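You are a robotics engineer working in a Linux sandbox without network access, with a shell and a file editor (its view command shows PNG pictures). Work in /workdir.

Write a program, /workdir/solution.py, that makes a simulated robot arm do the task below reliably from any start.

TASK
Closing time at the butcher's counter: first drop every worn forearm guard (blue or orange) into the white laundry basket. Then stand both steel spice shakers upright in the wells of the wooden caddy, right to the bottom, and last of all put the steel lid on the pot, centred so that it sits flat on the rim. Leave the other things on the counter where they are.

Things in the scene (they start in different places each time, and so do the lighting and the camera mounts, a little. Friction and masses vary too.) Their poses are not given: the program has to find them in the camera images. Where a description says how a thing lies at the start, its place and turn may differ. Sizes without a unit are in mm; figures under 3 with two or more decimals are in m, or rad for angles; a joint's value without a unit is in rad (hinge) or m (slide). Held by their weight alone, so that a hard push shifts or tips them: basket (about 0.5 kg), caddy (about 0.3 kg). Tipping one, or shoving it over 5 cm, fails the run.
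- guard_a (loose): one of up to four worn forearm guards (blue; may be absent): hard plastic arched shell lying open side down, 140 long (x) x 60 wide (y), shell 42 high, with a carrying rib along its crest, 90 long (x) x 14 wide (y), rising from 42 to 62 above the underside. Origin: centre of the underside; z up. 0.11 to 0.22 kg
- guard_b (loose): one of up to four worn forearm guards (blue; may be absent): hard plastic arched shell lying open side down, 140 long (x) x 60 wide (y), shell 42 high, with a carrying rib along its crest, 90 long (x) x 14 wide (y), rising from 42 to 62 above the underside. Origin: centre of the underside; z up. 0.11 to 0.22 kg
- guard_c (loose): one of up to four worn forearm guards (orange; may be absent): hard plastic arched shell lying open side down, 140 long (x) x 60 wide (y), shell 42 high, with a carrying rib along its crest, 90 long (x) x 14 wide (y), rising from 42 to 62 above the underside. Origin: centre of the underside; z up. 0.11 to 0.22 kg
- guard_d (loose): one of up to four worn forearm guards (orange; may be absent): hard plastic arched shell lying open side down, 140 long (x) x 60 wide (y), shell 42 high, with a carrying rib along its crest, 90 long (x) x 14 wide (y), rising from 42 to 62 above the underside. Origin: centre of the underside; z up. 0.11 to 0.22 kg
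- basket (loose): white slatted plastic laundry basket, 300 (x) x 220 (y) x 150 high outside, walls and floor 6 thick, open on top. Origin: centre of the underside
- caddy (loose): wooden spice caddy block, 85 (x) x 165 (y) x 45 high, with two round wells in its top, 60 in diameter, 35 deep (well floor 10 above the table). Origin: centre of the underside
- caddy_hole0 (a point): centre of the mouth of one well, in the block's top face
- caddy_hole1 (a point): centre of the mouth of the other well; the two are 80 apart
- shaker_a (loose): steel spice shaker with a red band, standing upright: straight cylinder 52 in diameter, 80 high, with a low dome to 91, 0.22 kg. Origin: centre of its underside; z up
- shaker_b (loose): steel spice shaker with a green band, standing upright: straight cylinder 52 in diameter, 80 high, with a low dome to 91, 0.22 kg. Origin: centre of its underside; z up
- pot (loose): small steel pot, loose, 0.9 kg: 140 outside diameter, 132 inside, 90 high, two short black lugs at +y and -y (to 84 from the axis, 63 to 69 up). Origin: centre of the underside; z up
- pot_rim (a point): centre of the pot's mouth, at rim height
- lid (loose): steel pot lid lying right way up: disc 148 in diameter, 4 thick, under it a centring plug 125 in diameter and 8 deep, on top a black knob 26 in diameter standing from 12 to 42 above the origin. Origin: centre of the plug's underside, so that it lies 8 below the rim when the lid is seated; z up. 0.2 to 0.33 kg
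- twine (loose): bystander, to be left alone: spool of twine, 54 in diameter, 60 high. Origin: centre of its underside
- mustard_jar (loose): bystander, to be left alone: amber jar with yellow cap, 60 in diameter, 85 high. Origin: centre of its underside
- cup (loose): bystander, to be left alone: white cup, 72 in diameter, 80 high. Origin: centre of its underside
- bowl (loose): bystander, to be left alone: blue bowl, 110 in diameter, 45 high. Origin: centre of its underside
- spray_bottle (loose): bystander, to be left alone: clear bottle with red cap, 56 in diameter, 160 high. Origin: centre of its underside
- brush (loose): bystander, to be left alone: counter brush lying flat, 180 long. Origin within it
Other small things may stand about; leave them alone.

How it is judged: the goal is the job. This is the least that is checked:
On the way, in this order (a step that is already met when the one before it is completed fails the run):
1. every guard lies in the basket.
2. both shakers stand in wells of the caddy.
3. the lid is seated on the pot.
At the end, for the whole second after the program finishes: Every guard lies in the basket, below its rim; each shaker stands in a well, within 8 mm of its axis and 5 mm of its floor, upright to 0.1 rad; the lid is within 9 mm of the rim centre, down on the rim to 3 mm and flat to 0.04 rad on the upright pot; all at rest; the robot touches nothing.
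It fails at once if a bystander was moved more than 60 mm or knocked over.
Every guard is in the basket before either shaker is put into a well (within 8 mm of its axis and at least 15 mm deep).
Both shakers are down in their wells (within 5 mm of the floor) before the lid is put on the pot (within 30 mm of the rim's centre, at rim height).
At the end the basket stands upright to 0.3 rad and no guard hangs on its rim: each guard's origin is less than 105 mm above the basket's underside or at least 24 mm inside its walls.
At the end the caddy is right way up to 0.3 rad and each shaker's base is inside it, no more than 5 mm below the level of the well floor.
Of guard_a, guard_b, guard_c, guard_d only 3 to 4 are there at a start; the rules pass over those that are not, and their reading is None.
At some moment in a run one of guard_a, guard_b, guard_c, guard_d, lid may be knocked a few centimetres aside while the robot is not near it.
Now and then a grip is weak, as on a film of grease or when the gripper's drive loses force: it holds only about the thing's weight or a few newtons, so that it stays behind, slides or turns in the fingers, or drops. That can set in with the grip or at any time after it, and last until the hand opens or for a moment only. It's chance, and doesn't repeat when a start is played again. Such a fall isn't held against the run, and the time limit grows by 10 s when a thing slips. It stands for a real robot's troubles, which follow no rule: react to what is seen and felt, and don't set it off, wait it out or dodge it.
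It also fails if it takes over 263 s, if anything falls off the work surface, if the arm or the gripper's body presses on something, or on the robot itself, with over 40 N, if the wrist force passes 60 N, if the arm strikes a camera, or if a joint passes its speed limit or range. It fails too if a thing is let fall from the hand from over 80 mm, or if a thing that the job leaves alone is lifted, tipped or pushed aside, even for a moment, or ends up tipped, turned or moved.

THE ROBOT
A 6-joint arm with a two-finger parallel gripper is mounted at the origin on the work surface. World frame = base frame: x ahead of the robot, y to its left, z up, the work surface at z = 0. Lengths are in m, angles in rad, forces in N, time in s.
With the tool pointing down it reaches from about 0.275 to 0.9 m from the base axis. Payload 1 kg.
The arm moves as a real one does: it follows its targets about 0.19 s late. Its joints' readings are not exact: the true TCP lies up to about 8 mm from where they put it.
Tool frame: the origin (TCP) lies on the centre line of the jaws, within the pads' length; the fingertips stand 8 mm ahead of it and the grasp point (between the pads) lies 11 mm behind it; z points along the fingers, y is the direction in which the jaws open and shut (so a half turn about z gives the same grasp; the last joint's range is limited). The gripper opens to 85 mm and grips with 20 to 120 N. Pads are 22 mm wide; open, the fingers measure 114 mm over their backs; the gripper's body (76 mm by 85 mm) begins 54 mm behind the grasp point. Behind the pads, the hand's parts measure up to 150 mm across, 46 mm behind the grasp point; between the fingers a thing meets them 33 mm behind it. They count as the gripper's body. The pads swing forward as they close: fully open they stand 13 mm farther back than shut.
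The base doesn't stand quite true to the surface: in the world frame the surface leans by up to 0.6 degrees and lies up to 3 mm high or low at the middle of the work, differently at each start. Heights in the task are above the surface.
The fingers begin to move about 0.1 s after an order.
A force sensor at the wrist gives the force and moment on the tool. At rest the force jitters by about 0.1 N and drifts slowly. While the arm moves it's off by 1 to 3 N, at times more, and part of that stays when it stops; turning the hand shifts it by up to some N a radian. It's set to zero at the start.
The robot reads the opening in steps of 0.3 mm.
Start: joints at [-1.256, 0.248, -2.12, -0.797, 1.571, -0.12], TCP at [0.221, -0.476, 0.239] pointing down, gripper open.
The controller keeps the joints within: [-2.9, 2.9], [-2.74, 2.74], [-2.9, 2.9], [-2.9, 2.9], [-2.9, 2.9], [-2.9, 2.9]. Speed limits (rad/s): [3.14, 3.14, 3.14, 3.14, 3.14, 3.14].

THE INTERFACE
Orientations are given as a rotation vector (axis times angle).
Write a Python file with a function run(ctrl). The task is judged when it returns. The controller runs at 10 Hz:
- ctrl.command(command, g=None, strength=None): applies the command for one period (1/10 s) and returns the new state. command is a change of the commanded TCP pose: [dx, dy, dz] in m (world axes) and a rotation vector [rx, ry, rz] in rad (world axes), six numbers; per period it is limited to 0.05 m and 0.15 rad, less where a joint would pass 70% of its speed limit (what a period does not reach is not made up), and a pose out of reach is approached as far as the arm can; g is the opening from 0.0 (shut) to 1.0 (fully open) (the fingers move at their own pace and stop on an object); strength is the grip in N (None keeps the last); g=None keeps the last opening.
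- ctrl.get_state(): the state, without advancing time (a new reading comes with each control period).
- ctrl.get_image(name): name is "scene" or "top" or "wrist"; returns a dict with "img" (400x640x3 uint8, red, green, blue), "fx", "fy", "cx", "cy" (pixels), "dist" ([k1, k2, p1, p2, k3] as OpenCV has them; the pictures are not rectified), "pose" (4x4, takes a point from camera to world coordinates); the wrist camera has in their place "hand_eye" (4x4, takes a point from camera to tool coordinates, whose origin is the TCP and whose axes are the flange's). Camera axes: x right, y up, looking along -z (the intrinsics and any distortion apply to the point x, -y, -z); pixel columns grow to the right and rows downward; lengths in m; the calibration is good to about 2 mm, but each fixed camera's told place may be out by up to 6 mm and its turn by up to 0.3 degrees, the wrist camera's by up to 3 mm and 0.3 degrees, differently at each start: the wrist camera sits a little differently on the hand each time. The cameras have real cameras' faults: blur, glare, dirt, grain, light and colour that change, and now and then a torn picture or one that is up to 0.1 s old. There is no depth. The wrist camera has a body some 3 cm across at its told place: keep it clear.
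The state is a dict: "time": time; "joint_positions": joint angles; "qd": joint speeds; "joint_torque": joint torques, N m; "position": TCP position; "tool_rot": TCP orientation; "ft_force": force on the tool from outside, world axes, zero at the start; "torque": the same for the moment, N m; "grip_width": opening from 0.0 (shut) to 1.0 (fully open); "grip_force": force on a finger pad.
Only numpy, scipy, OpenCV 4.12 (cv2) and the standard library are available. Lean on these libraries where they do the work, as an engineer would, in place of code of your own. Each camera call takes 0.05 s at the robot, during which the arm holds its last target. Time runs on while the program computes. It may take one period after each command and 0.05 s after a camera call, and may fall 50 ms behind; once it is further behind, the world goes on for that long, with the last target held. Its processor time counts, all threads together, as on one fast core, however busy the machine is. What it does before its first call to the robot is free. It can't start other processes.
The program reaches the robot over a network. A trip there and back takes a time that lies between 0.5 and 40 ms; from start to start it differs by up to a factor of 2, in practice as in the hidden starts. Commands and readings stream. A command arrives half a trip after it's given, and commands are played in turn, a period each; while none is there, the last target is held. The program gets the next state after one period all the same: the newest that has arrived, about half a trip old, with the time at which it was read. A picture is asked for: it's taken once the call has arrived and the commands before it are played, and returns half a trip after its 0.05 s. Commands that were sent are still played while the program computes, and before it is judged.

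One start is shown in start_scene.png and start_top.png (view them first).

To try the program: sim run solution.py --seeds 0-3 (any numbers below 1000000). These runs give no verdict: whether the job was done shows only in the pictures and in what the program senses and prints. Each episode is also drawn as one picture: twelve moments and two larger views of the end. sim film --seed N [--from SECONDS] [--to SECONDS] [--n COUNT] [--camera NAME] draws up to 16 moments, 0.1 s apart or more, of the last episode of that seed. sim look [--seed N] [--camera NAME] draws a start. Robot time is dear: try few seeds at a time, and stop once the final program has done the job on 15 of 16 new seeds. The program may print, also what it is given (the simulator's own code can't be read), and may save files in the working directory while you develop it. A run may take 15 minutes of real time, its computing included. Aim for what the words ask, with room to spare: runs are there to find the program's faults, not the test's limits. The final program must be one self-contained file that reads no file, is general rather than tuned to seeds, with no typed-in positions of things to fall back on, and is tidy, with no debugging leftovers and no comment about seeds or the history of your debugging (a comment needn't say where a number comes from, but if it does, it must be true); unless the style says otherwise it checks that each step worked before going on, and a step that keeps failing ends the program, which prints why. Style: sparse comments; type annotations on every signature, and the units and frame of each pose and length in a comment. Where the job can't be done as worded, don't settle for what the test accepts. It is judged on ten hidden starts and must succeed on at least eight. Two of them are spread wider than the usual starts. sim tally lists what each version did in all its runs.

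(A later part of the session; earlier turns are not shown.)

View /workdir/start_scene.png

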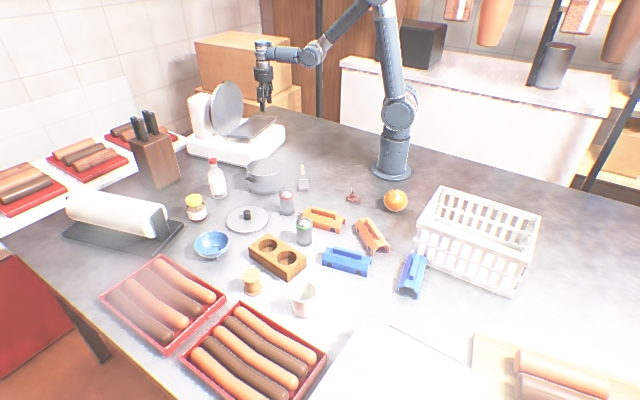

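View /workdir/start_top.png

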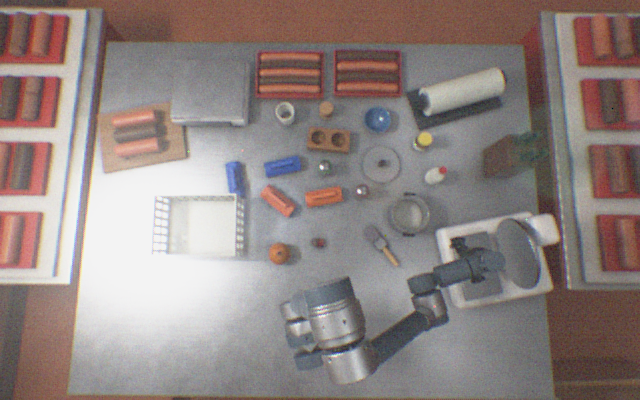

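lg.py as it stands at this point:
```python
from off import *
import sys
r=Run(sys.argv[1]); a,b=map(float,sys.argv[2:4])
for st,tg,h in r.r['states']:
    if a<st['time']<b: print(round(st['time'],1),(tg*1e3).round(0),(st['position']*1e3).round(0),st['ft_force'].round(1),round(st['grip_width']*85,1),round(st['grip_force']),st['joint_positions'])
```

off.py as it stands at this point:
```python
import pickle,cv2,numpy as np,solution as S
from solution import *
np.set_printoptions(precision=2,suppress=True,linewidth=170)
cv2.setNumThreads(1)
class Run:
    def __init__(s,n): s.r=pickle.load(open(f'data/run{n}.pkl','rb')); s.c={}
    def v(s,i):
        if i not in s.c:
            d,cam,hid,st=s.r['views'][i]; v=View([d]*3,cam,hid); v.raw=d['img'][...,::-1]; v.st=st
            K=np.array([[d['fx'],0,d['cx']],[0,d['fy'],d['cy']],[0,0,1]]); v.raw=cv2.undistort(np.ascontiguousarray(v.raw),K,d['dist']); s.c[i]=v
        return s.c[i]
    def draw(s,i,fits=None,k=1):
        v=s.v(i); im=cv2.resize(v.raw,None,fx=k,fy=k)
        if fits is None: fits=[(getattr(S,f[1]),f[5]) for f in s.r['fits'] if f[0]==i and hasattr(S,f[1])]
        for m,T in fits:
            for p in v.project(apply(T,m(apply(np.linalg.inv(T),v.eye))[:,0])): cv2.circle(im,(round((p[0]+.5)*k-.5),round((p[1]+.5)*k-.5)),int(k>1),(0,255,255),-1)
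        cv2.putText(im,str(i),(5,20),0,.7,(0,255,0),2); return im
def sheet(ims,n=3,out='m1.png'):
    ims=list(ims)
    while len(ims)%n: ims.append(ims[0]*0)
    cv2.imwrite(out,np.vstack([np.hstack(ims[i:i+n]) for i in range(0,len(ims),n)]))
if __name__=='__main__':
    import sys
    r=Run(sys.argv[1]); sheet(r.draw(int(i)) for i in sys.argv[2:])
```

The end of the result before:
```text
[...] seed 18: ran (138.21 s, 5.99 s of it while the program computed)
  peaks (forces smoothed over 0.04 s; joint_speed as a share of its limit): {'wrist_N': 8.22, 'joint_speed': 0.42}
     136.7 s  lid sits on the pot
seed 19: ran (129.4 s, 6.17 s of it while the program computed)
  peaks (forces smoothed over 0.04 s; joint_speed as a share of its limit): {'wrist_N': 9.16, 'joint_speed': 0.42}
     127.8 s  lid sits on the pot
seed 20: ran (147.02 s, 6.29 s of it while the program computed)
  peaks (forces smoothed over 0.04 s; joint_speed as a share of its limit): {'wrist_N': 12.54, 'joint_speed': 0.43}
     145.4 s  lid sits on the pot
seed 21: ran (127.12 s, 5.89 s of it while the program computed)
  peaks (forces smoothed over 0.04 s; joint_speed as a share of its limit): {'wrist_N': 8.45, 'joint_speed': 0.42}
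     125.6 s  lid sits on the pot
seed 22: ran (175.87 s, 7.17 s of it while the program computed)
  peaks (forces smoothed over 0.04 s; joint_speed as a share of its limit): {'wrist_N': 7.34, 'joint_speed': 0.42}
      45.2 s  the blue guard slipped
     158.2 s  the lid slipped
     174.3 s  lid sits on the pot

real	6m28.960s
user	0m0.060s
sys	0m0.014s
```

```bash
cd /workdir; grep -E "^seed [0-9]+:|room|cover|cal |pot 0|lid 0|caddy 0" out15.txt | cut -c1-100 | awk '/room/{if($3<22)print;next}{print}'; grep -E "creep" out15.txt | sort | uniq -c | sort -k5,5n -k3,3n | awk '{printf "%s×%s/%s ",$1,$3,$5}'; grep -E " (guard|shaker|basket) 0" out15.txt | awk '{print $2,$3}' | sort | uniq -c | awk '{printf "%s:%s×%s ",$2,$3,$1}'
python3 - <<'E'
import cv2,glob,numpy as np
ims=[cv2.imread(sorted(glob.glob(f'pics/film_*_{s}.png'),key=lambda f:int(f.split('_')[1]))[-1])[675:,600:][60:330,80:480] for s in range(15,23)]
cv2.imwrite('m1.png',cv2.resize(np.vstack([np.hstack(ims[:3]),np.hstack(ims[3:6]),np.hstack(ims[6:]+ims[:1])]),None,fx=1.6,fy=1.6))
E
```

View /workdir/m1.png

```text
seed 15: ran (138.91 s, 6.1 s of it while the program computed)
          v7 caddy 0.68 at [683.9 -47.9  -4.9] d [ 2.7 -2.9 -4.9] up [0. 0.] 0.18s
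          v8 caddy 0.66 at [685.6 -47.5  -4.5] d [1.6 0.4 0.4] up [0. 0.] 0.26s
      21.2 s  cal [0.275 0.833 0.   ] surf -4.7
      24.5 s  cover [0. 0. 0. 0.]
      80.0 s  cover [0.18 1.2  0.98 0.98]
          v24 caddy 0.66 at [684.8 -48.   -4.5] d [-0.8 -0.5  0. ] up [0. 0.] 0.16s
          choose room 20 polar [-0.91 -0.    0.  ] off 0
          v27 caddy 0.63 at [684.9 -48.2  -4.9] d [ 0.1 -0.2 -0.4] up [0. 0.] 0.15s
          choose room 21 polar [-1.29 -0.    0.  ] off 0
          v30 pot 0.47 at [ 621.6 -287.7   -7.9] d [ 4.1 -0.2 -7.9] up [0. 0.] 0.11s
          v31 lid 0.74 at [ 438.1 -335.    -8. ] d [-0.4  2.5 -3.4] up [ 0.01 -0.02] 0.24s
          v32 lid 0.49 at [ 624.5 -288.4  112.2] d [ 3.3 -0.5  0.4] up [ 0. -0.] 0.05s
          v33 lid 0.62 at [ 622.3 -288.3   72.8] d [-4.2  0.4 -4.5] up [ 0.02 -0.01] 0.26s
seed 16: ran (146.57 s, 7.17 s of it while the program computed)
          v7 caddy 0.70 at [662.5 -43.2  -0.4] d [ 5.  -1.9 -0.4] up [0. 0.] 0.20s
          v8 caddy 0.68 at [658.8 -39.6  -1.5] d [-3.7  3.6 -1.1] up [0. 0.] 0.26s
      21.3 s  cal [ 1.742 -2.021  0.   ] surf -0.9
      24.6 s  cover [0. 0. 0. 0.]
          choose room 14 polar [ 0.93 -0.   -0.  ] off 0
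      87.1 s  cover [1.02 0.99 0.98 0.93]
          choose room 21 polar [-1.54 -0.    0.  ] off 0
          v24 caddy 0.66 at [661.3 -40.2  -3.4] d [ 2.5 -0.6 -1.9] up [0. 0.] 0.15s
          v27 caddy 0.61 at [660.9 -40.7  -2.6] d [-0.4 -0.5  0.8] up [0. 0.] 0.15s
          v30 pot 0.40 at [ 579.5 -300.8    0.8] d [7.  1.7 0.8] up [0. 0.] 0.09s
          v31 lid 0.72 at [ 444.7 -177.8    0.9] d [ 1.2 -0.8  1.9] up [0.01 0.01] 0.29s
          v32 lid 0.44 at [ 582.1 -301.6  120.4] d [ 2.7 -0.8 -0.4] up [0. 0.] 0.04s
          v33 lid 0.49 at [ 581.1 -301.4   82.6] d [ 0.5 -1.5  1.5] up [0.   0.01] 0.23s
seed 17: ran (145.27 s, 6.33 s of it while the program computed)
          v7 caddy 0.63 at [688.9 -72.7  -1.1] d [ 5.2  2.3 -1.1] up [0. 0.] 0.31s
          v8 caddy 0.65 at [684.  -76.1  -1.9] d [-4.9 -3.4 -0.7] up [0. 0.] 0.27s
      20.4 s  cal [-2.008 -2.335  0.   ] surf -1.5
      23.7 s  cover [0. 0. 0. 0.]
      86.1 s  cover [0.83 1.03 0.94 0.97]
          v25 caddy 0.66 at [686.4 -73.3  -2.6] d [ 2.4  2.8 -0.8] up [0. 0.] 0.16s
          v28 caddy 0.67 at [686.1 -74.9   0.4] d [-0.3 -1.6  3. ] up [0. 0.] 0.15s
          v31 pot 0.40 at [ 396.6 -348.    -3.8] d [ 1.6  2.  -3.8] up [0. 0.] 0.11s
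          v32 lid 0.72 at [ 630.4 -253.3   -3.3] d [-0.1  0.7 -1.8] up [ 0.01 -0.02] 0.30s
          v33 lid 0.50 at [ 399.6 -348.6  116.3] d [ 2.7 -0.6  0. ] up [0. 0.] 0.03s
          v34 lid 0.51 at [ 397.4 -348.5   78.3] d [-4.1 -1.4 -2.2] up [ 0.03 -0.02] 0.21s
seed 18: ran (138.21 s, 5.99 s of it while the program computed)
          v7 caddy 0.61 at [ 578.  -132.6   -0.4] d [ 3.  -3.8 -0.4] up [0. 0.] 0.31s
          v8 caddy 0.67 at [ 573.6 -128.6   -0. ] d [-4.4  3.9  0.4] up [0. 0.] 0.28s
      20.1 s  cal [ 1.494 -2.661  0.   ] surf -0.2
      23.1 s  cover [0. 0. 0. 0.]
      52.3 s  cover [0.84 1.02 0.   0.  ]
      78.9 s  cover [0.81 1.04 1.   0.  ]
          v28 caddy 0.64 at [ 576.3 -128.8   -3. ] d [ 2.7 -0.1 -3. ] up [0. 0.] 0.17s
          v31 caddy 0.54 at [ 576.3 -129.2   -2.3] d [ 0.  -0.4  0.8] up [0. 0.] 0.16s
          v34 pot 0.44 at [ 541.5 -362.7   -0.8] d [ 6.5 -0.2 -0.8] up [0. 0.] 0.12s
          v35 lid 0.73 at [ 376.1 -270.2   -1.3] d [-1.9  0.8 -1.1] up [ 0.   -0.01] 0.24s
          v36 lid 0.56 at [ 543.7 -362.7  120.8] d [ 2.3 -0.1  1.5] up [-0. -0.] 0.03s
          v37 lid 0.60 at [ 543.5 -363.4   81. ] d [-1.   0.2 -0.8] up [-0.01 -0.01] 0.23s
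seed 19: ran (129.4 s, 6.17 s of it while the program computed)
          v7 caddy 0.66 at [639.  -58.3  -4.9] d [ 1.5 -2.  -4.9] up [0. 0.] 0.24s
          v8 caddy 0.68 at [637.7 -57.5  -4.9] d [-1.4  0.8  0. ] up [0. 0.] 0.17s
      20.2 s  cal [ 0.325 -0.747  0.   ] surf -4.9
      23.3 s  cover [0. 0. 0. 0.]
      68.1 s  cover [1.03 1.01 0.95 0.  ]
          v22 caddy 0.69 at [638.5 -56.8  -7.1] d [ 0.8  0.7 -2.3] up [0. 0.] 0.15s
          v25 caddy 0.69 at [638.4 -58.7  -3. ] d [-0.  -1.8  4.1] up [0. 0.] 0.17s
          v28 pot 0.41 at [ 561.7 -345.6   -5.2] d [-0.8 -3.1 -5.2] up [0. 0.] 0.08s
          v29 lid 0.72 at [ 299.6 -297.6   -6.7] d [-2.4 -0.6 -1.9] up [ 0.   -0.02] 0.20s
          v30 lid 0.73 at [ 300.3 -297.6   -6.3] d [-2.3 -1.  -1.5] up [ 0.   -0.02] 0.20s
          v31 lid 0.51 at [ 562.3 -345.5  114.8] d [0.8 0.1 0. ] up [0. 0.] 0.03s
          v32 lid 0.57 at [ 562.9 -346.2   73.8] d [-3.8  0.4 -3.4] up [ 0.   -0.01] 0.22s
seed 20: ran (147.02 s, 6.29 s of it while the program computed)
          v7 caddy 0.66 at [ 654.7 -104.8   -0.4] d [ 4.7 -2.3 -0.4] up [0. 0.] 0.20s
          v8 caddy 0.68 at [ 650.7 -103.6   -2.3] d [-4.   1.3 -1.9] up [0. 0.] 0.17s
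      22.7 s  cal [ 0.318 -2.174  0.   ] surf -1.3
      26.1 s  cover [0. 0. 0. 0.]
          choose room 20 polar [-1.61  0.    0.  ] off 25
      86.5 s  cover [1.01 0.84 1.   0.95]
          v24 caddy 0.69 at [ 653.1 -103.4   -3.1] d [ 2.4  0.2 -0.8] up [0. 0.] 0.15s
          v27 caddy 0.73 at [ 653.1 -103.5   -2.7] d [-0.  -0.1  0.4] up [0. 0.] 0.15s
          v30 pot 0.42 at [ 365.  -331.4   -0.8] d [ 5.   1.1 -0.8] up [0. 0.] 0.08s
          v31 lid 0.74 at [ 635.8 -315.3   -0.9] d [ 0.3 -0.8  0.4] up [ 0.01 -0.01] 0.20s
          v32 lid 0.50 at [ 366.7 -333.2  119.3] d [ 1.5 -1.6 -0.4] up [-0.  0.] 0.05s
          v33 lid 0.58 at [ 366.9 -332.3   80.3] d [-1.1  0.1 -0.3] up [ 0.   -0.02] 0.22s
seed 21: ran (127.12 s, 5.89 s of it while the program computed)
          v7 caddy 0.66 at [ 681.1 -114.4   -4.5] d [ 6.1  1.8 -4.5] up [0. 0.] 0.19s
          v8 caddy 0.67 at [ 675.2 -115.1   -6.8] d [-5.9 -0.7 -2.3] up [0. 0.] 0.24s
      20.7 s  cal [-0.869 -2.965  0.   ] surf -5.6
      24.2 s  cover [0. 0. 0. 0.]
          choose room 18 polar [-1.23 -0.    0.  ] off 0
      68.8 s  cover [0.72 1.06 0.96 0.  ]
          v22 caddy 0.70 at [ 678.3 -113.7   -7.5] d [ 3.1  1.4 -0.8] up [0. 0.] 0.16s
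          v25 caddy 0.68 at [ 678.1 -115.4   -3.8] d [-0.2 -1.6  3.8] up [0. 0.] 0.22s
          v28 pot 0.43 at [ 518.8 -250.3   -2.3] d [ 1.3  4.7 -2.3] up [0. 0.] 0.09s
          v29 lid 0.72 at [ 337.7 -254.2   -0. ] d [0.7 0.3 5.6] up [ 0.02 -0.01] 0.20s
          v30 lid 0.46 at [ 520.6 -251.   118.5] d [ 1.9 -0.7  0.8] up [-0. -0.] 0.03s
          v31 lid 0.58 at [ 520.2 -251.5   78.3] d [ 0.3 -0.2  1.9] up [0.02 0.01] 0.20s
seed 22: ran (175.87 s, 7.17 s of it while the program computed)
          v7 caddy 0.63 at [644.1   4.9  -7.5] d [ 6.6 -0.1 -7.5] up [0. 0.] 0.20s
          v8 caddy 0.66 at [638.8   6.1  -8.6] d [-5.3  1.2 -1.1] up [0. 0.] 0.19s
      22.1 s  cal [ 0.655 -2.752  0.   ] surf -8.1
      25.1 s  cover [0. 0. 0. 0.]
      89.2 s  cover [0.99 0.95 0.97 0.86]
     106.1 s  cover [0.99 0.95 0.98 0.86]
          v33 caddy 0.62 at [641.8   6.6  -6.8] d [3.  0.5 1.9] up [0. 0.] 0.15s
          choose room 21 polar [ 1.2 -0.  -0. ] off 0
          v36 caddy 0.62 at [641.9   7.   -6.4] d [0.1 0.3 0.4] up [0. 0.] 0.15s
          v39 pot 0.43 at [ 519.5 -349.5   -6. ] d [ 2.   0.5 -6. ] up [0. 0.] 0.09s
          v40 lid 0.71 at [ 357.8 -276.3   -5.4] d [0.8 0.2 2.6] up [ 0.02 -0.02] 0.19s
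          v41 lid 0.71 at [ 358.  -275.9   -5.4] d [-0.4 -1.   2.7] up [ 0.02 -0.01] 0.20s
          v42 pot 0.43 at [ 519.9 -349.4   -5.6] d [0.4 0.1 0.4] up [0. 0.] 0.08s
          v43 lid 0.52 at [ 521.5 -349.4  115.5] d [ 1.8 -0.1  1.1] up [-0. -0.] 0.03s
          v44 lid 0.58 at [ 521.  -350.4   73.6] d [-1.9  0.1 -0.3] up [ 0.02 -0.01] 0.21s
55×38.0/38 1×-2.5/45 28×45.0/45 1×37.7/48 1×38.2/48 1×38.7/48 2×38.8/48 1×39.0/48 2×39.8/48 1×60.4/72 1×61.6/72 1×61.9/72 1×62.3/72 1×63.2/72 1×63.3/72 1×63.8/72 1×65.0/72 2×65.2/72 1×66.4/72 1×67.1/72 1×67.5/72 1×67.6/72 1×67.9/72 1×68.5/72 basket:0.57×1 basket:0.60×2 basket:0.61×2 basket:0.63×2 basket:0.64×3 basket:0.65×1 basket:0.66×1 basket:0.67×3 basket:0.69×2 basket:0.71×1 guard:0.32×1 guard:0.39×2 guard:0.41×4 guard:0.42×4 guard:0.43×5 guard:0.44×1 guard:0.45×4 guard:0.46×5 guard:0.47×3 guard:0.55×1 guard:0.56×1 guard:0.59×1 guard:0.60×1 guard:0.61×2 guard:0.62×3 guard:0.63×6 guard:0.64×2 guard:0.65×3 guard:0.66×2 guard:0.67×5 guard:0.68×2 guard:0.69×1 shaker:0.70×2 shaker:0.71×27 shaker:0.72×3
```

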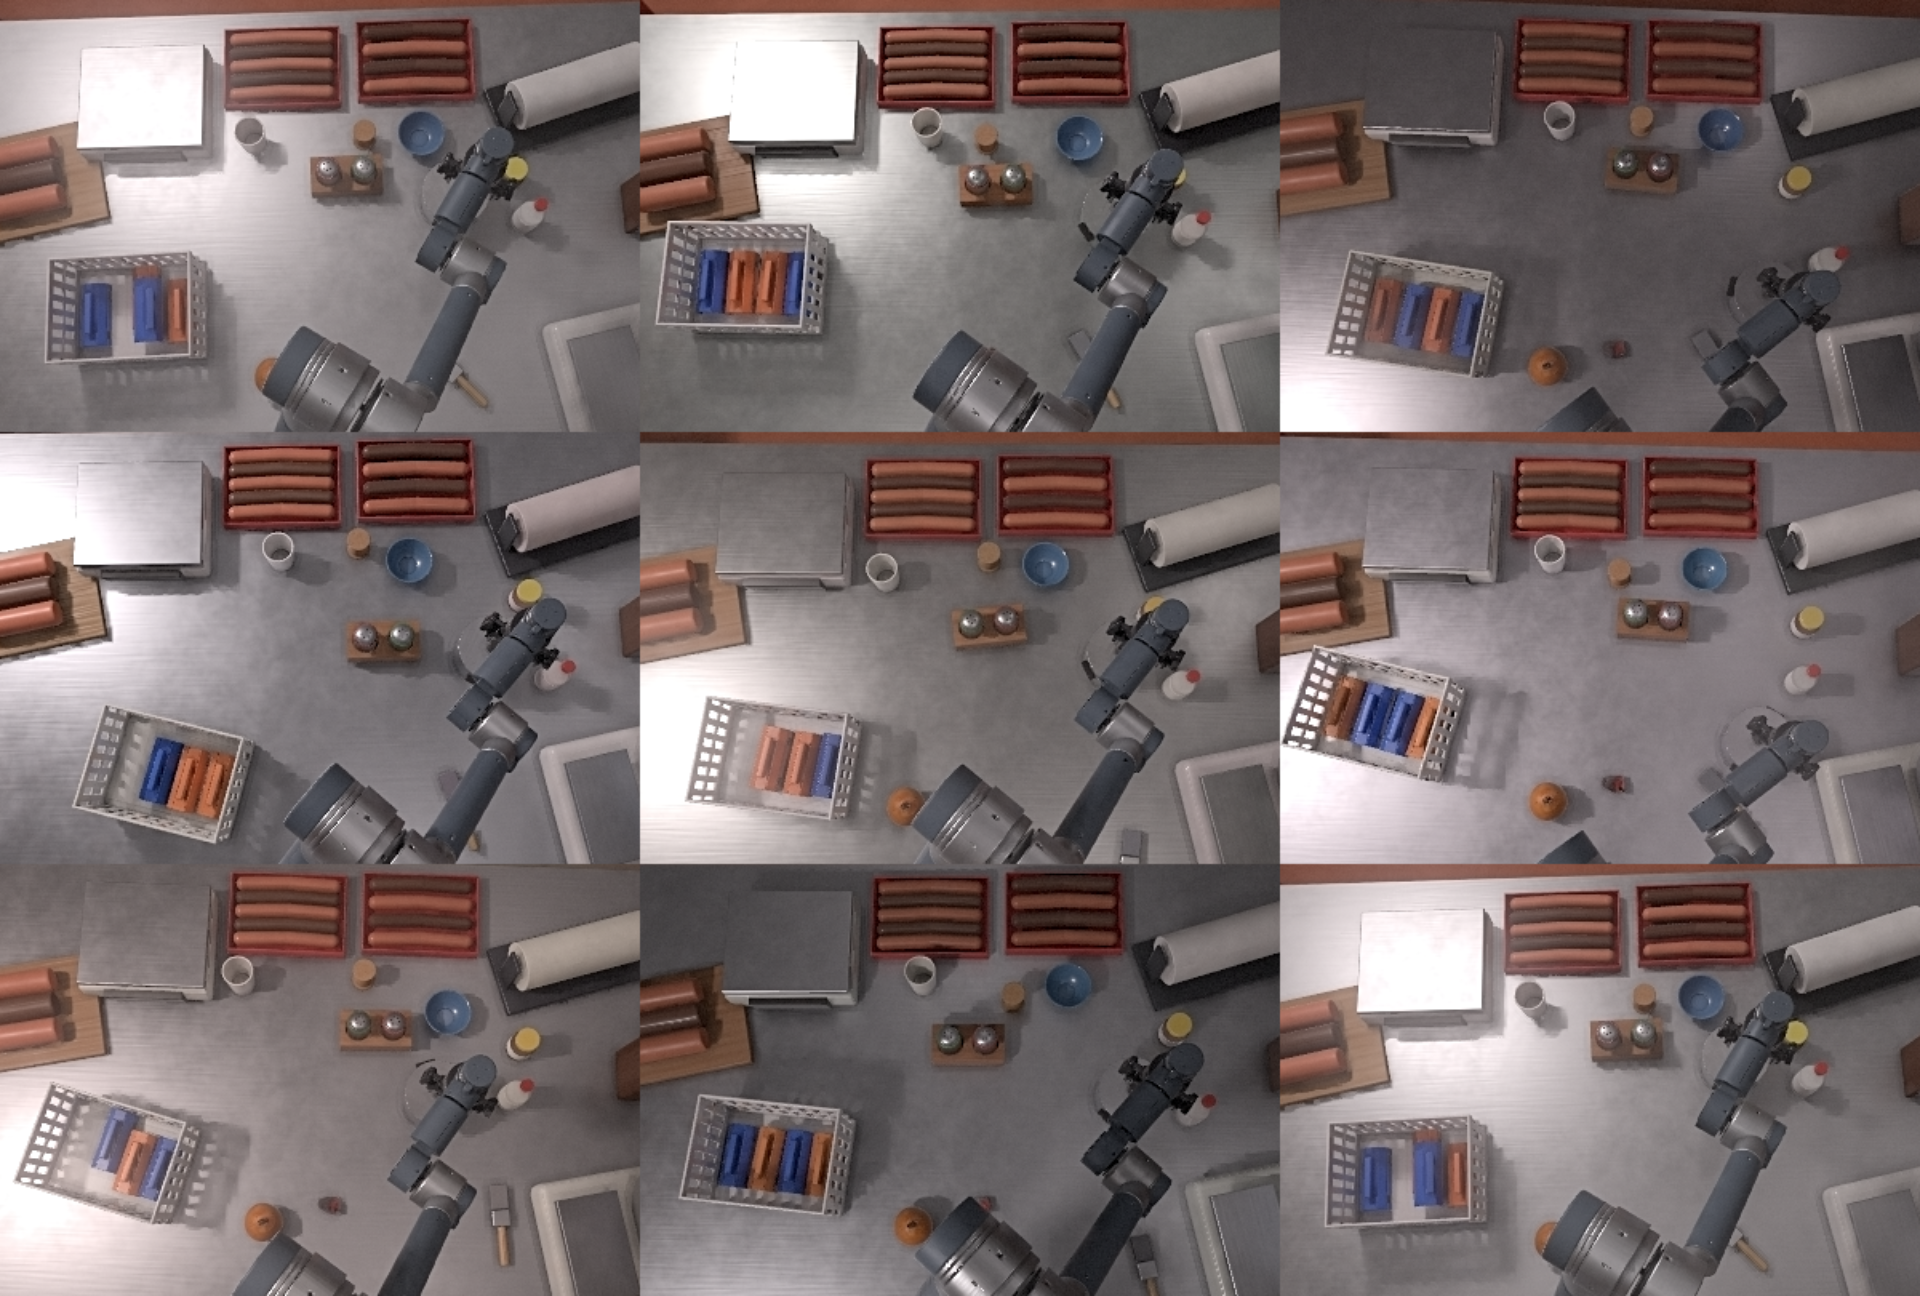

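```bash
cd /workdir; sed -n '/^seed 15: /,/no guard/p' out15.txt | tail -n +7; sed -n '/^seed 18: /,/no guard/p' out15.txt | tail -n +7;  sed -n '/^seed 22: /,/no guard/p' out15.txt | tail -n +7; python3 lg.py 15 43.5 50.5; python3 off.py 15 11 13 15 17 18 12
```

View /workdir/m1.png

```text
      21.2 s  cal [0.275 0.833 0.   ] surf -4.7
          v9 basket 0.67 at [379.6 423.   -3.8] d [-0.4 -1.  -3.8] up [0. 0.] 0.33s
      24.5 s  cover [0. 0. 0. 0.]
          v10 guard 0.66 at [622.5 333.3  -4.3] d [ 2.5 -2.7  0.4] up [0. 0.] 0.20s
          choose room 65 polar [-1.53 -0.    0.  ] off 0
          creep 38.0 of 38
          v11 guard 0.43 at [378.9 456.6 187.7] d [ 0.1 -0.4  0.8] up [ 0. -0.] 0.07s
          creep 45.0 of 45
      38.2 s  orange guard dropped into the basket
          v12 guard 0.64 at [422.2  93.   -4.3] d [2.2 1.  0.4] up [0. 0.] 0.12s
          choose room 92 polar [-0.32 -0.    0.  ] off 0
          creep 38.0 of 38
          v13 guard 0.43 at [382.9 388.8 187.7] d [2.3 0.1 0.8] up [0. 0.] 0.05s
          creep -2.5 of 45
      50.2 s  blue guard dropped into the basket
          v14 guard 0.63 at [645.2 128.3  -5.1] d [ 1.2  0.3 -0.4] up [0. 0.] 0.17s
          choose room 43 polar [-0.51 -0.    0.  ] off 0
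          creep 38.0 of 38
          v15 guard 0.42 at [384.  318.8 193.4] d [ 1.5 -0.2 -1.1] up [-0.01  0.25] 0.06s
          creep 45.0 of 45
      63.7 s  orange guard dropped into the basket
          v16 guard 0.63 at [425.1 -18.3  -5.5] d [ 1.1  1.7 -0.8] up [0. 0.] 0.12s
          choose room 76 polar [ 0.12 -0.   -0.  ] off 0
          creep 38.0 of 38
          v17 guard 0.47 at [379.2 526.5 193.9] d [ 2.  -0.1 -0.4] up [ 0.01 -0.25] 0.05s
          creep 45.0 of 45
      78.2 s  blue guard dropped into the basket
          v18 basket 0.69 at [381.2 422.8  -4.1] d [ 1.6 -0.1 -0.4] up [0. 0.] 0.22s
      80.0 s  cover [0.18 1.2  0.98 0.98]
      88.7 s  no guard is left outside the basket
      20.1 s  cal [ 1.494 -2.661  0.   ] surf -0.2
          v9 basket 0.63 at [282.8 331.9  -3.4] d [-1.2 -4.1 -3.4] up [0. 0.] 0.29s
      23.1 s  cover [0. 0. 0. 0.]
          v10 guard 0.67 at [519.  321.1  -1.4] d [ 3.   1.1 -1.1] up [0. 0.] 0.18s
          choose room 64 polar [-0.08 -0.   -0.  ] off 0
          creep 38.0 of 38
          v11 guard 0.44 at [293.2 364.4 188.5] d [ 1.2 -0.2  0.8] up [-0.  0.] 0.05s
          creep 45.0 of 45
      37.1 s  blue guard dropped into the basket
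          v12 guard 0.69 at [464.1 128.6  -0.2] d [ 4.1 -3.4  0. ] up [0. 0.] 0.13s
          choose room 69 polar [-0.98 -0.    0.  ] off 0
          creep 38.0 of 38
          v13 guard 0.41 at [274.5 299.2 188.8] d [0.4 0.3 1.1] up [0. 0.] 0.07s
          creep 45.0 of 45
      50.4 s  orange guard dropped into the basket
          v14 basket 0.64 at [282.8 331.9  -3.4] d [0. 0. 0.] up [0. 0.] 0.25s
      52.3 s  cover [0.84 1.02 0.   0.  ]
          v20 guard 0.68 at [617.2 168.6   0.2] d [-2.8  4.6  0.4] up [0. 0.] 0.12s
          choose room 78 polar [ 1.39  0.   -0.  ] off 0
          creep 38.0 of 38
          v21 guard 0.41 at [256.1 231.6 195.6] d [ 0.4 -0.   0.4] up [0.07 0.24] 0.04s
          creep 45.0 of 45
      76.9 s  orange guard dropped into the basket
          v22 basket 0.57 at [283.5 331.2  -3. ] d [ 0.7 -0.7  0.4] up [0. 0.] 0.22s
      78.9 s  cover [0.81 1.04 1.   0.  ]
      88.7 s  no guard is left outside the basket
      22.1 s  cal [ 0.655 -2.752  0.   ] surf -8.1
          v9 basket 0.60 at [374.4 420.   -9.8] d [-5.6  0.  -9.8] up [0. 0.] 0.21s
      25.1 s  cover [0. 0. 0. 0.]
          v10 guard 0.62 at [572.3 299.  -11.1] d [ 0.3 -1.  -3. ] up [0. 0.] 0.12s
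          choose room 43 polar [-1.38 -0.    0.  ] off 0
          creep 38.0 of 38
          v11 guard 0.41 at [377.9 453.8 182.7] d [-0.6  0.2  1.5] up [ 0. -0.] 0.05s
          creep 45.0 of 45
      38.5 s  orange guard dropped into the basket
          v12 guard 0.62 at [494.7 188.   -8.5] d [ 2.7  0.  -0.4] up [0. 0.] 0.12s
          choose room 23 polar [-0.5 -0.   0. ] off 0
          creep 38.0 of 38
      45.2 s  the blue guard slipped
          v13 guard 0.62 at [494.1 187.9  -8.8] d [ 3.  -0.2 -0.8] up [0. 0.] 0.12s
          choose room 22 polar [-0.49 -0.    0.  ] off 0
          creep 38.0 of 38
          v14 guard 0.46 at [371.9 386.4 182.4] d [1.1 0.2 1.1] up [-0. -0.] 0.07s
          creep 45.0 of 45
      58.3 s  blue guard dropped into the basket
          v15 guard 0.68 at [674.7 171.9  -9.9] d [ 2.7 -0.1 -1.9] up [0. 0.] 0.18s
          choose room 43 polar [-0.04 -0.   -0.  ] off 0
          creep 38.0 of 38
          v16 guard 0.41 at [364.  316.9 188.8] d [1.  0.1 0. ] up [0.03 0.25] 0.07s
          creep 45.0 of 45
      72.3 s  orange guard dropped into the basket
          v17 guard 0.61 at [427.3 -92.   -7.7] d [ 3.3 -0.   0.4] up [0. 0.] 0.16s
          choose room 69 polar [-0.37 -0.    0.  ] off 0
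          creep 38.0 of 38
          v18 guard 0.47 at [387.6 522.8 190.5] d [ 1.3 -0.3  1.9] up [-0.03 -0.25] 0.04s
          creep 45.0 of 45
      87.3 s  blue guard dropped into the basket
          v19 basket 0.61 at [375.4 419.6  -9.4] d [ 0.9 -0.4  0.4] up [0. 0.] 0.22s
      89.2 s  cover [0.99 0.95 0.97 0.86]
          v27 basket 0.60 at [375.  419.6  -9.8] d [-0.3  0.  -0.4] up [0. 0.] 0.23s
     106.1 s  cover [0.99 0.95 0.98 0.86]
     114.8 s  no guard is left outside the basket
43.6 [422.  93.  55.] [421.  93.  59.] [-1.7 -0.1  0.3] 34.0 0 [ 0.07  0.7  -2.52 -1.65  1.57  0.18]
43.7 [422.  93.  53.] [421.  93.  56.] [-1.7  0.1  0.2] 34.0 0 [ 0.07  0.72 -2.52 -1.66  1.57  0.18]
43.8 [422.  93.  51.] [421.  93.  54.] [-1.9  0.1  0.6] 34.0 0 [ 0.07  0.72 -2.52 -1.67  1.57  0.18]
43.9 [422.  93.  51.] [421.  93.  52.] [-1.5 -0.   0.1] 34.0 0 [ 0.07  0.73 -2.52 -1.67  1.57  0.18]
44.0 [422.  93.  51.] [422.  93.  51.] [-1.5  0.1 -0. ] 34.0 0 [ 0.07  0.74 -2.51 -1.68  1.57  0.18]
44.1 [422.  93.  51.] [422.  93.  51.] [-1.4 -0.   0. ] 34.0 0 [ 0.07  0.74 -2.51 -1.68  1.57  0.18]
44.2 [422.  93.  51.] [422.  93.  51.] [-1.5  0.   0.1] 34.0 0 [ 0.07  0.74 -2.51 -1.68  1.57  0.18]
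44.3 [422.  93.  51.] [422.  93.  51.] [-1.5  0.1  0.1] 20.7 0 [ 0.07  0.74 -2.51 -1.68  1.57  0.18]
44.4 [422.  93.  51.] [422.  93.  51.] [-2.  -0.2  1.9] 12.2 62 [ 0.07  0.74 -2.51 -1.68  1.57  0.18]
44.5 [422.  93.  51.] [422.  93.  51.] [-1.6 -0.3  1.5] 12.2 62 [ 0.07  0.74 -2.51 -1.68  1.57  0.18]
44.6 [422.  93.  56.] [422.  93.  51.] [-1.5 -0.1  1.4] 12.2 62 [ 0.07  0.74 -2.51 -1.68  1.57  0.18]
44.7 [422.  93.  71.] [421.  93.  52.] [-2.  -0.2 -2.7] 12.2 61 [ 0.07  0.73 -2.51 -1.67  1.57  0.18]
44.8 [422.  93.  92.] [422.  93.  61.] [-1.1 -0.2 -2. ] 12.2 62 [ 0.07  0.69 -2.51 -1.63  1.57  0.18]
44.9 [422.  93. 118.] [423.  93.  77.] [-0.8 -0.3 -2.4] 12.2 62 [ 0.07  0.63 -2.51 -1.57  1.57  0.18]
45.0 [422.  93. 146.] [422.  93.  98.] [-1.7 -0.1 -3.1] 12.2 62 [ 0.07  0.54 -2.51 -1.48  1.57  0.18]
45.1 [422.  93. 175.] [422.  93. 124.] [-1.  -0.1 -2.1] 12.2 62 [ 0.07  0.44 -2.5  -1.36  1.57  0.18]
45.2 [422.  93. 201.] [422.  93. 151.] [-1.6  0.2 -1.8] 12.2 62 [ 0.07  0.33 -2.48 -1.24  1.57  0.18]
45.3 [422.  93. 222.] [422.  93. 178.] [-1.8 -0.9 -1.3] 12.2 62 [ 0.07  0.24 -2.46 -1.12  1.57  0.18]
45.4 [422.  93. 237.] [422.  93. 202.] [-1.7 -0.8  0.3] 12.2 62 [ 0.07  0.16 -2.43 -1.01  1.57  0.18]
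45.5 [422.  93. 242.] [422.  93. 221.] [-1.8 -1.  -0.3] 12.2 62 [ 0.07  0.1  -2.4  -0.93  1.57  0.18]
45.6 [423.  98. 242.] [421.  93. 233.] [-1.1 -0.4 -0.9] 12.2 62 [ 0.07  0.07 -2.38 -0.88  1.57  0.18]
45.7 [426. 113. 242.] [421.  96. 238.] [-1.7 -1.5 -0.8] 12.2 62 [ 0.08  0.05 -2.37 -0.85  1.57  0.18]
45.8 [429. 136. 242.] [423. 105. 241.] [-2.  -2.  -1.4] 12.2 62 [ 0.1   0.06 -2.36 -0.84  1.57  0.2 ]
45.9 [431. 166. 242.] [427. 122. 242.] [-0.8 -2.  -1.3] 12.2 62 [ 0.14  0.07 -2.34 -0.84  1.57  0.23]
46.0 [430. 200. 242.] [429. 145. 242.] [-0.8 -1.2 -1.6] 12.2 62 [ 0.19  0.09 -2.31 -0.83  1.57  0.27]
46.1 [427. 237. 242.] [430. 175. 242.] [-1.  -0.3 -0.6] 12.2 62 [ 0.25  0.11 -2.28 -0.83  1.57  0.32]
46.2 [420. 274. 242.] [429. 208. 242.] [-1.  -0.2 -1.2] 12.2 62 [ 0.32  0.14 -2.25 -0.82  1.57  0.37]
46.3 [411. 310. 242.] [425. 245. 242.] [-1.5  0.2 -1.5] 12.2 62 [ 0.39  0.17 -2.21 -0.81  1.57  0.43]
46.4 [401. 342. 242.] [418. 281. 242.] [-1.5  0.9 -1.6] 12.2 62 [ 0.47  0.2  -2.18 -0.8   1.57  0.49]
46.5 [391. 367. 242.] [409. 314. 242.] [-0.9  0.8 -1.8] 12.2 62 [ 0.53  0.22 -2.14 -0.79  1.57  0.54]
46.6 [383. 383. 242.] [399. 344. 242.] [-2.3  1.  -1.3] 12.2 62 [ 0.59  0.25 -2.11 -0.79  1.57  0.58]
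46.7 [380. 389. 242.] [390. 366. 241.] [-1.7  1.5 -1. ] 12.2 62 [ 0.64  0.26 -2.09 -0.78  1.57  0.62]
46.8 [380. 389. 242.] [384. 379. 241.] [-2.3  0.6 -1.3] 12.2 62 [ 0.66  0.27 -2.07 -0.77  1.57  0.64]
46.9 [380. 389. 242.] [381. 385. 242.] [-1.7  0.1 -1.2] 12.2 62 [ 0.67  0.28 -2.07 -0.77  1.57  0.65]
47.0 [380. 389. 242.] [381. 387. 242.] [-2.  -0.3 -1.2] 12.2 62 [ 0.68  0.28 -2.06 -0.77  1.57  0.65]
47.1 [380. 389. 242.] [381. 388. 242.] [-1.7 -0.4 -1.2] 12.2 62 [ 0.68  0.28 -2.06 -0.77  1.57  0.65]
47.2 [380. 389. 242.] [381. 388. 242.] [-1.8 -0.4 -1.3] 12.2 62 [ 0.68  0.28 -2.06 -0.77  1.57  0.66]
47.5 [380. 389. 237.] [381. 389. 242.] [-1.8 -0.4 -0.8] 12.2 62 [ 0.68  0.28 -2.06 -0.77  1.57  0.66]
47.5 [380. 389. 222.] [381. 389. 240.] [-2.  -0.2 -0.7] 12.2 62 [ 0.68  0.29 -2.06 -0.78  1.57  0.66]
47.6 [380. 389. 201.] [382. 390. 232.] [-1.5 -0.2 -0.4] 12.2 62 [ 0.68  0.3  -2.07 -0.81  1.57  0.66]
47.8 [380. 389. 177.] [382. 390. 215.] [-2.6 -1.1 -0.1] 12.2 62 [ 0.68  0.34 -2.09 -0.86  1.57  0.66]
47.9 [380. 389. 153.] [382. 390. 195.] [-1.9 -0.8 -0.7] 12.2 62 [ 0.68  0.38 -2.11 -0.92  1.57  0.66]
48.0 [380. 389. 133.] [382. 390. 171.] [-2.1  0.3 -1.4] 12.2 62 [ 0.68  0.44 -2.13 -0.99  1.57  0.66]
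48.0 [380. 389. 118.] [382. 390. 149.] [-2.2 -0.1 -1.2] 12.2 62 [ 0.68  0.49 -2.15 -1.06  1.57  0.66]
48.1 [380. 389. 112.] [381. 390. 131.] [-2.2  0.1 -1.6] 12.2 62 [ 0.68  0.54 -2.16 -1.12  1.57  0.66]
48.2 [380. 389. 112.] [381. 390. 119.] [-7.4 -6.9 12.5] 12.2 65 [ 0.68  0.57 -2.16 -1.15  1.57  0.66]
48.4 [380. 389. 112.] [384. 392. 119.] [-3.9 -1.9 11.3] 12.2 63 [ 0.68  0.58 -2.16 -1.18  1.57  0.66]
48.5 [380. 389. 112.] [385. 393. 118.] [-4.7 -1.8 13.6] 12.2 64 [ 0.68  0.58 -2.16 -1.19  1.57  0.66]
48.5 [380. 389. 112.] [385. 394. 118.] [-4.8 -1.8 13.9] 12.2 64 [ 0.68  0.58 -2.16 -1.19  1.57  0.66]
48.6 [380. 389. 109.] [385. 394. 118.] [-4.9 -1.8 14. ] 12.2 64 [ 0.68  0.58 -2.16 -1.19  1.57  0.66]
48.8 [380. 389. 106.] [386. 395. 117.] [-4.9 -1.2 16.1] 12.2 64 [ 0.68  0.59 -2.16 -1.2   1.57  0.66]
48.9 [380. 389. 103.] [386. 396. 116.] [-5.5  0.3 17.6] 12.2 64 [ 0.68  0.59 -2.16 -1.21  1.58  0.65]
49.0 [380. 389. 100.] [387. 398. 115.] [-5.6  2.3 18.5] 12.2 65 [ 0.68  0.6  -2.16 -1.22  1.58  0.65]
49.0 [380. 389. 115.] [386. 397. 111.] [-0.7  5.2 10.4] 12.2 64 [ 0.68  0.61 -2.16 -1.22  1.58  0.65]
49.1 [380. 389. 115.] [379. 389. 104.] [-2.5 -1.7 -5.6] 12.2 62 [ 0.68  0.6  -2.17 -1.2   1.57  0.66]
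49.2 [380. 389. 115.] [382. 390. 112.] [ 0.6 -0.5  0.7] 12.2 62 [ 0.68  0.59 -2.17 -1.19  1.57  0.66]
49.4 [380. 389. 115.] [380. 390. 113.] [-1.9 -0.3 -0. ] 25.5 0 [ 0.68  0.58 -2.17 -1.18  1.57  0.66]
49.5 [380. 389. 115.] [380. 390. 114.] [-2.   0.  -0.1] 32.1 0 [ 0.68  0.58 -2.17 -1.18  1.57  0.66]
49.5 [380. 389. 115.] [380. 390. 114.] [-2.  -0.3  0.3] 32.1 0 [ 0.68  0.58 -2.17 -1.18  1.57  0.66]
49.6 [380. 389. 120.] [380. 389. 114.] [-1.6 -0.5 -0. ] 32.3 0 [ 0.68  0.58 -2.17 -1.18  1.57  0.66]
49.8 [380. 389. 135.] [379. 389. 117.] [-1.3 -0.5 -0.8] 32.3 0 [ 0.68  0.57 -2.17 -1.17  1.57  0.66]
49.9 [380. 389. 154.] [378. 388. 125.] [-2.  -0.4 -1.2] 32.3 0 [ 0.68  0.55 -2.17 -1.14  1.57  0.66]
50.0 [380. 389. 176.] [379. 389. 140.] [-1.7 -0.3 -0.1] 32.3 0 [ 0.68  0.51 -2.16 -1.09  1.57  0.66]
50.0 [380. 389. 195.] [379. 389. 159.] [-2.3  0.3 -0.6] 32.3 0 [ 0.68  0.46 -2.15 -1.04  1.57  0.66]
50.1 [380. 389. 210.] [379. 389. 179.] [-1.7 -0.6  0.5] 32.3 0 [ 0.68  0.41 -2.13 -0.97  1.57  0.66]
50.2 [380. 389. 215.] [380. 389. 196.] [-2.1 -0.1  0.2] 32.3 0 [ 0.68  0.37 -2.12 -0.92  1.57  0.66]
50.4 [385. 386. 215.] [380. 389. 208.] [-2.5 -0.4  0.5] 32.3 0 [ 0.68  0.35 -2.11 -0.89  1.57  0.66]
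50.5 [397. 379. 214.] [382. 388. 212.] [-2.3  0.3  0.4] 45.4 0 [ 0.68  0.34 -2.1  -0.87  1.57  0.65]
```

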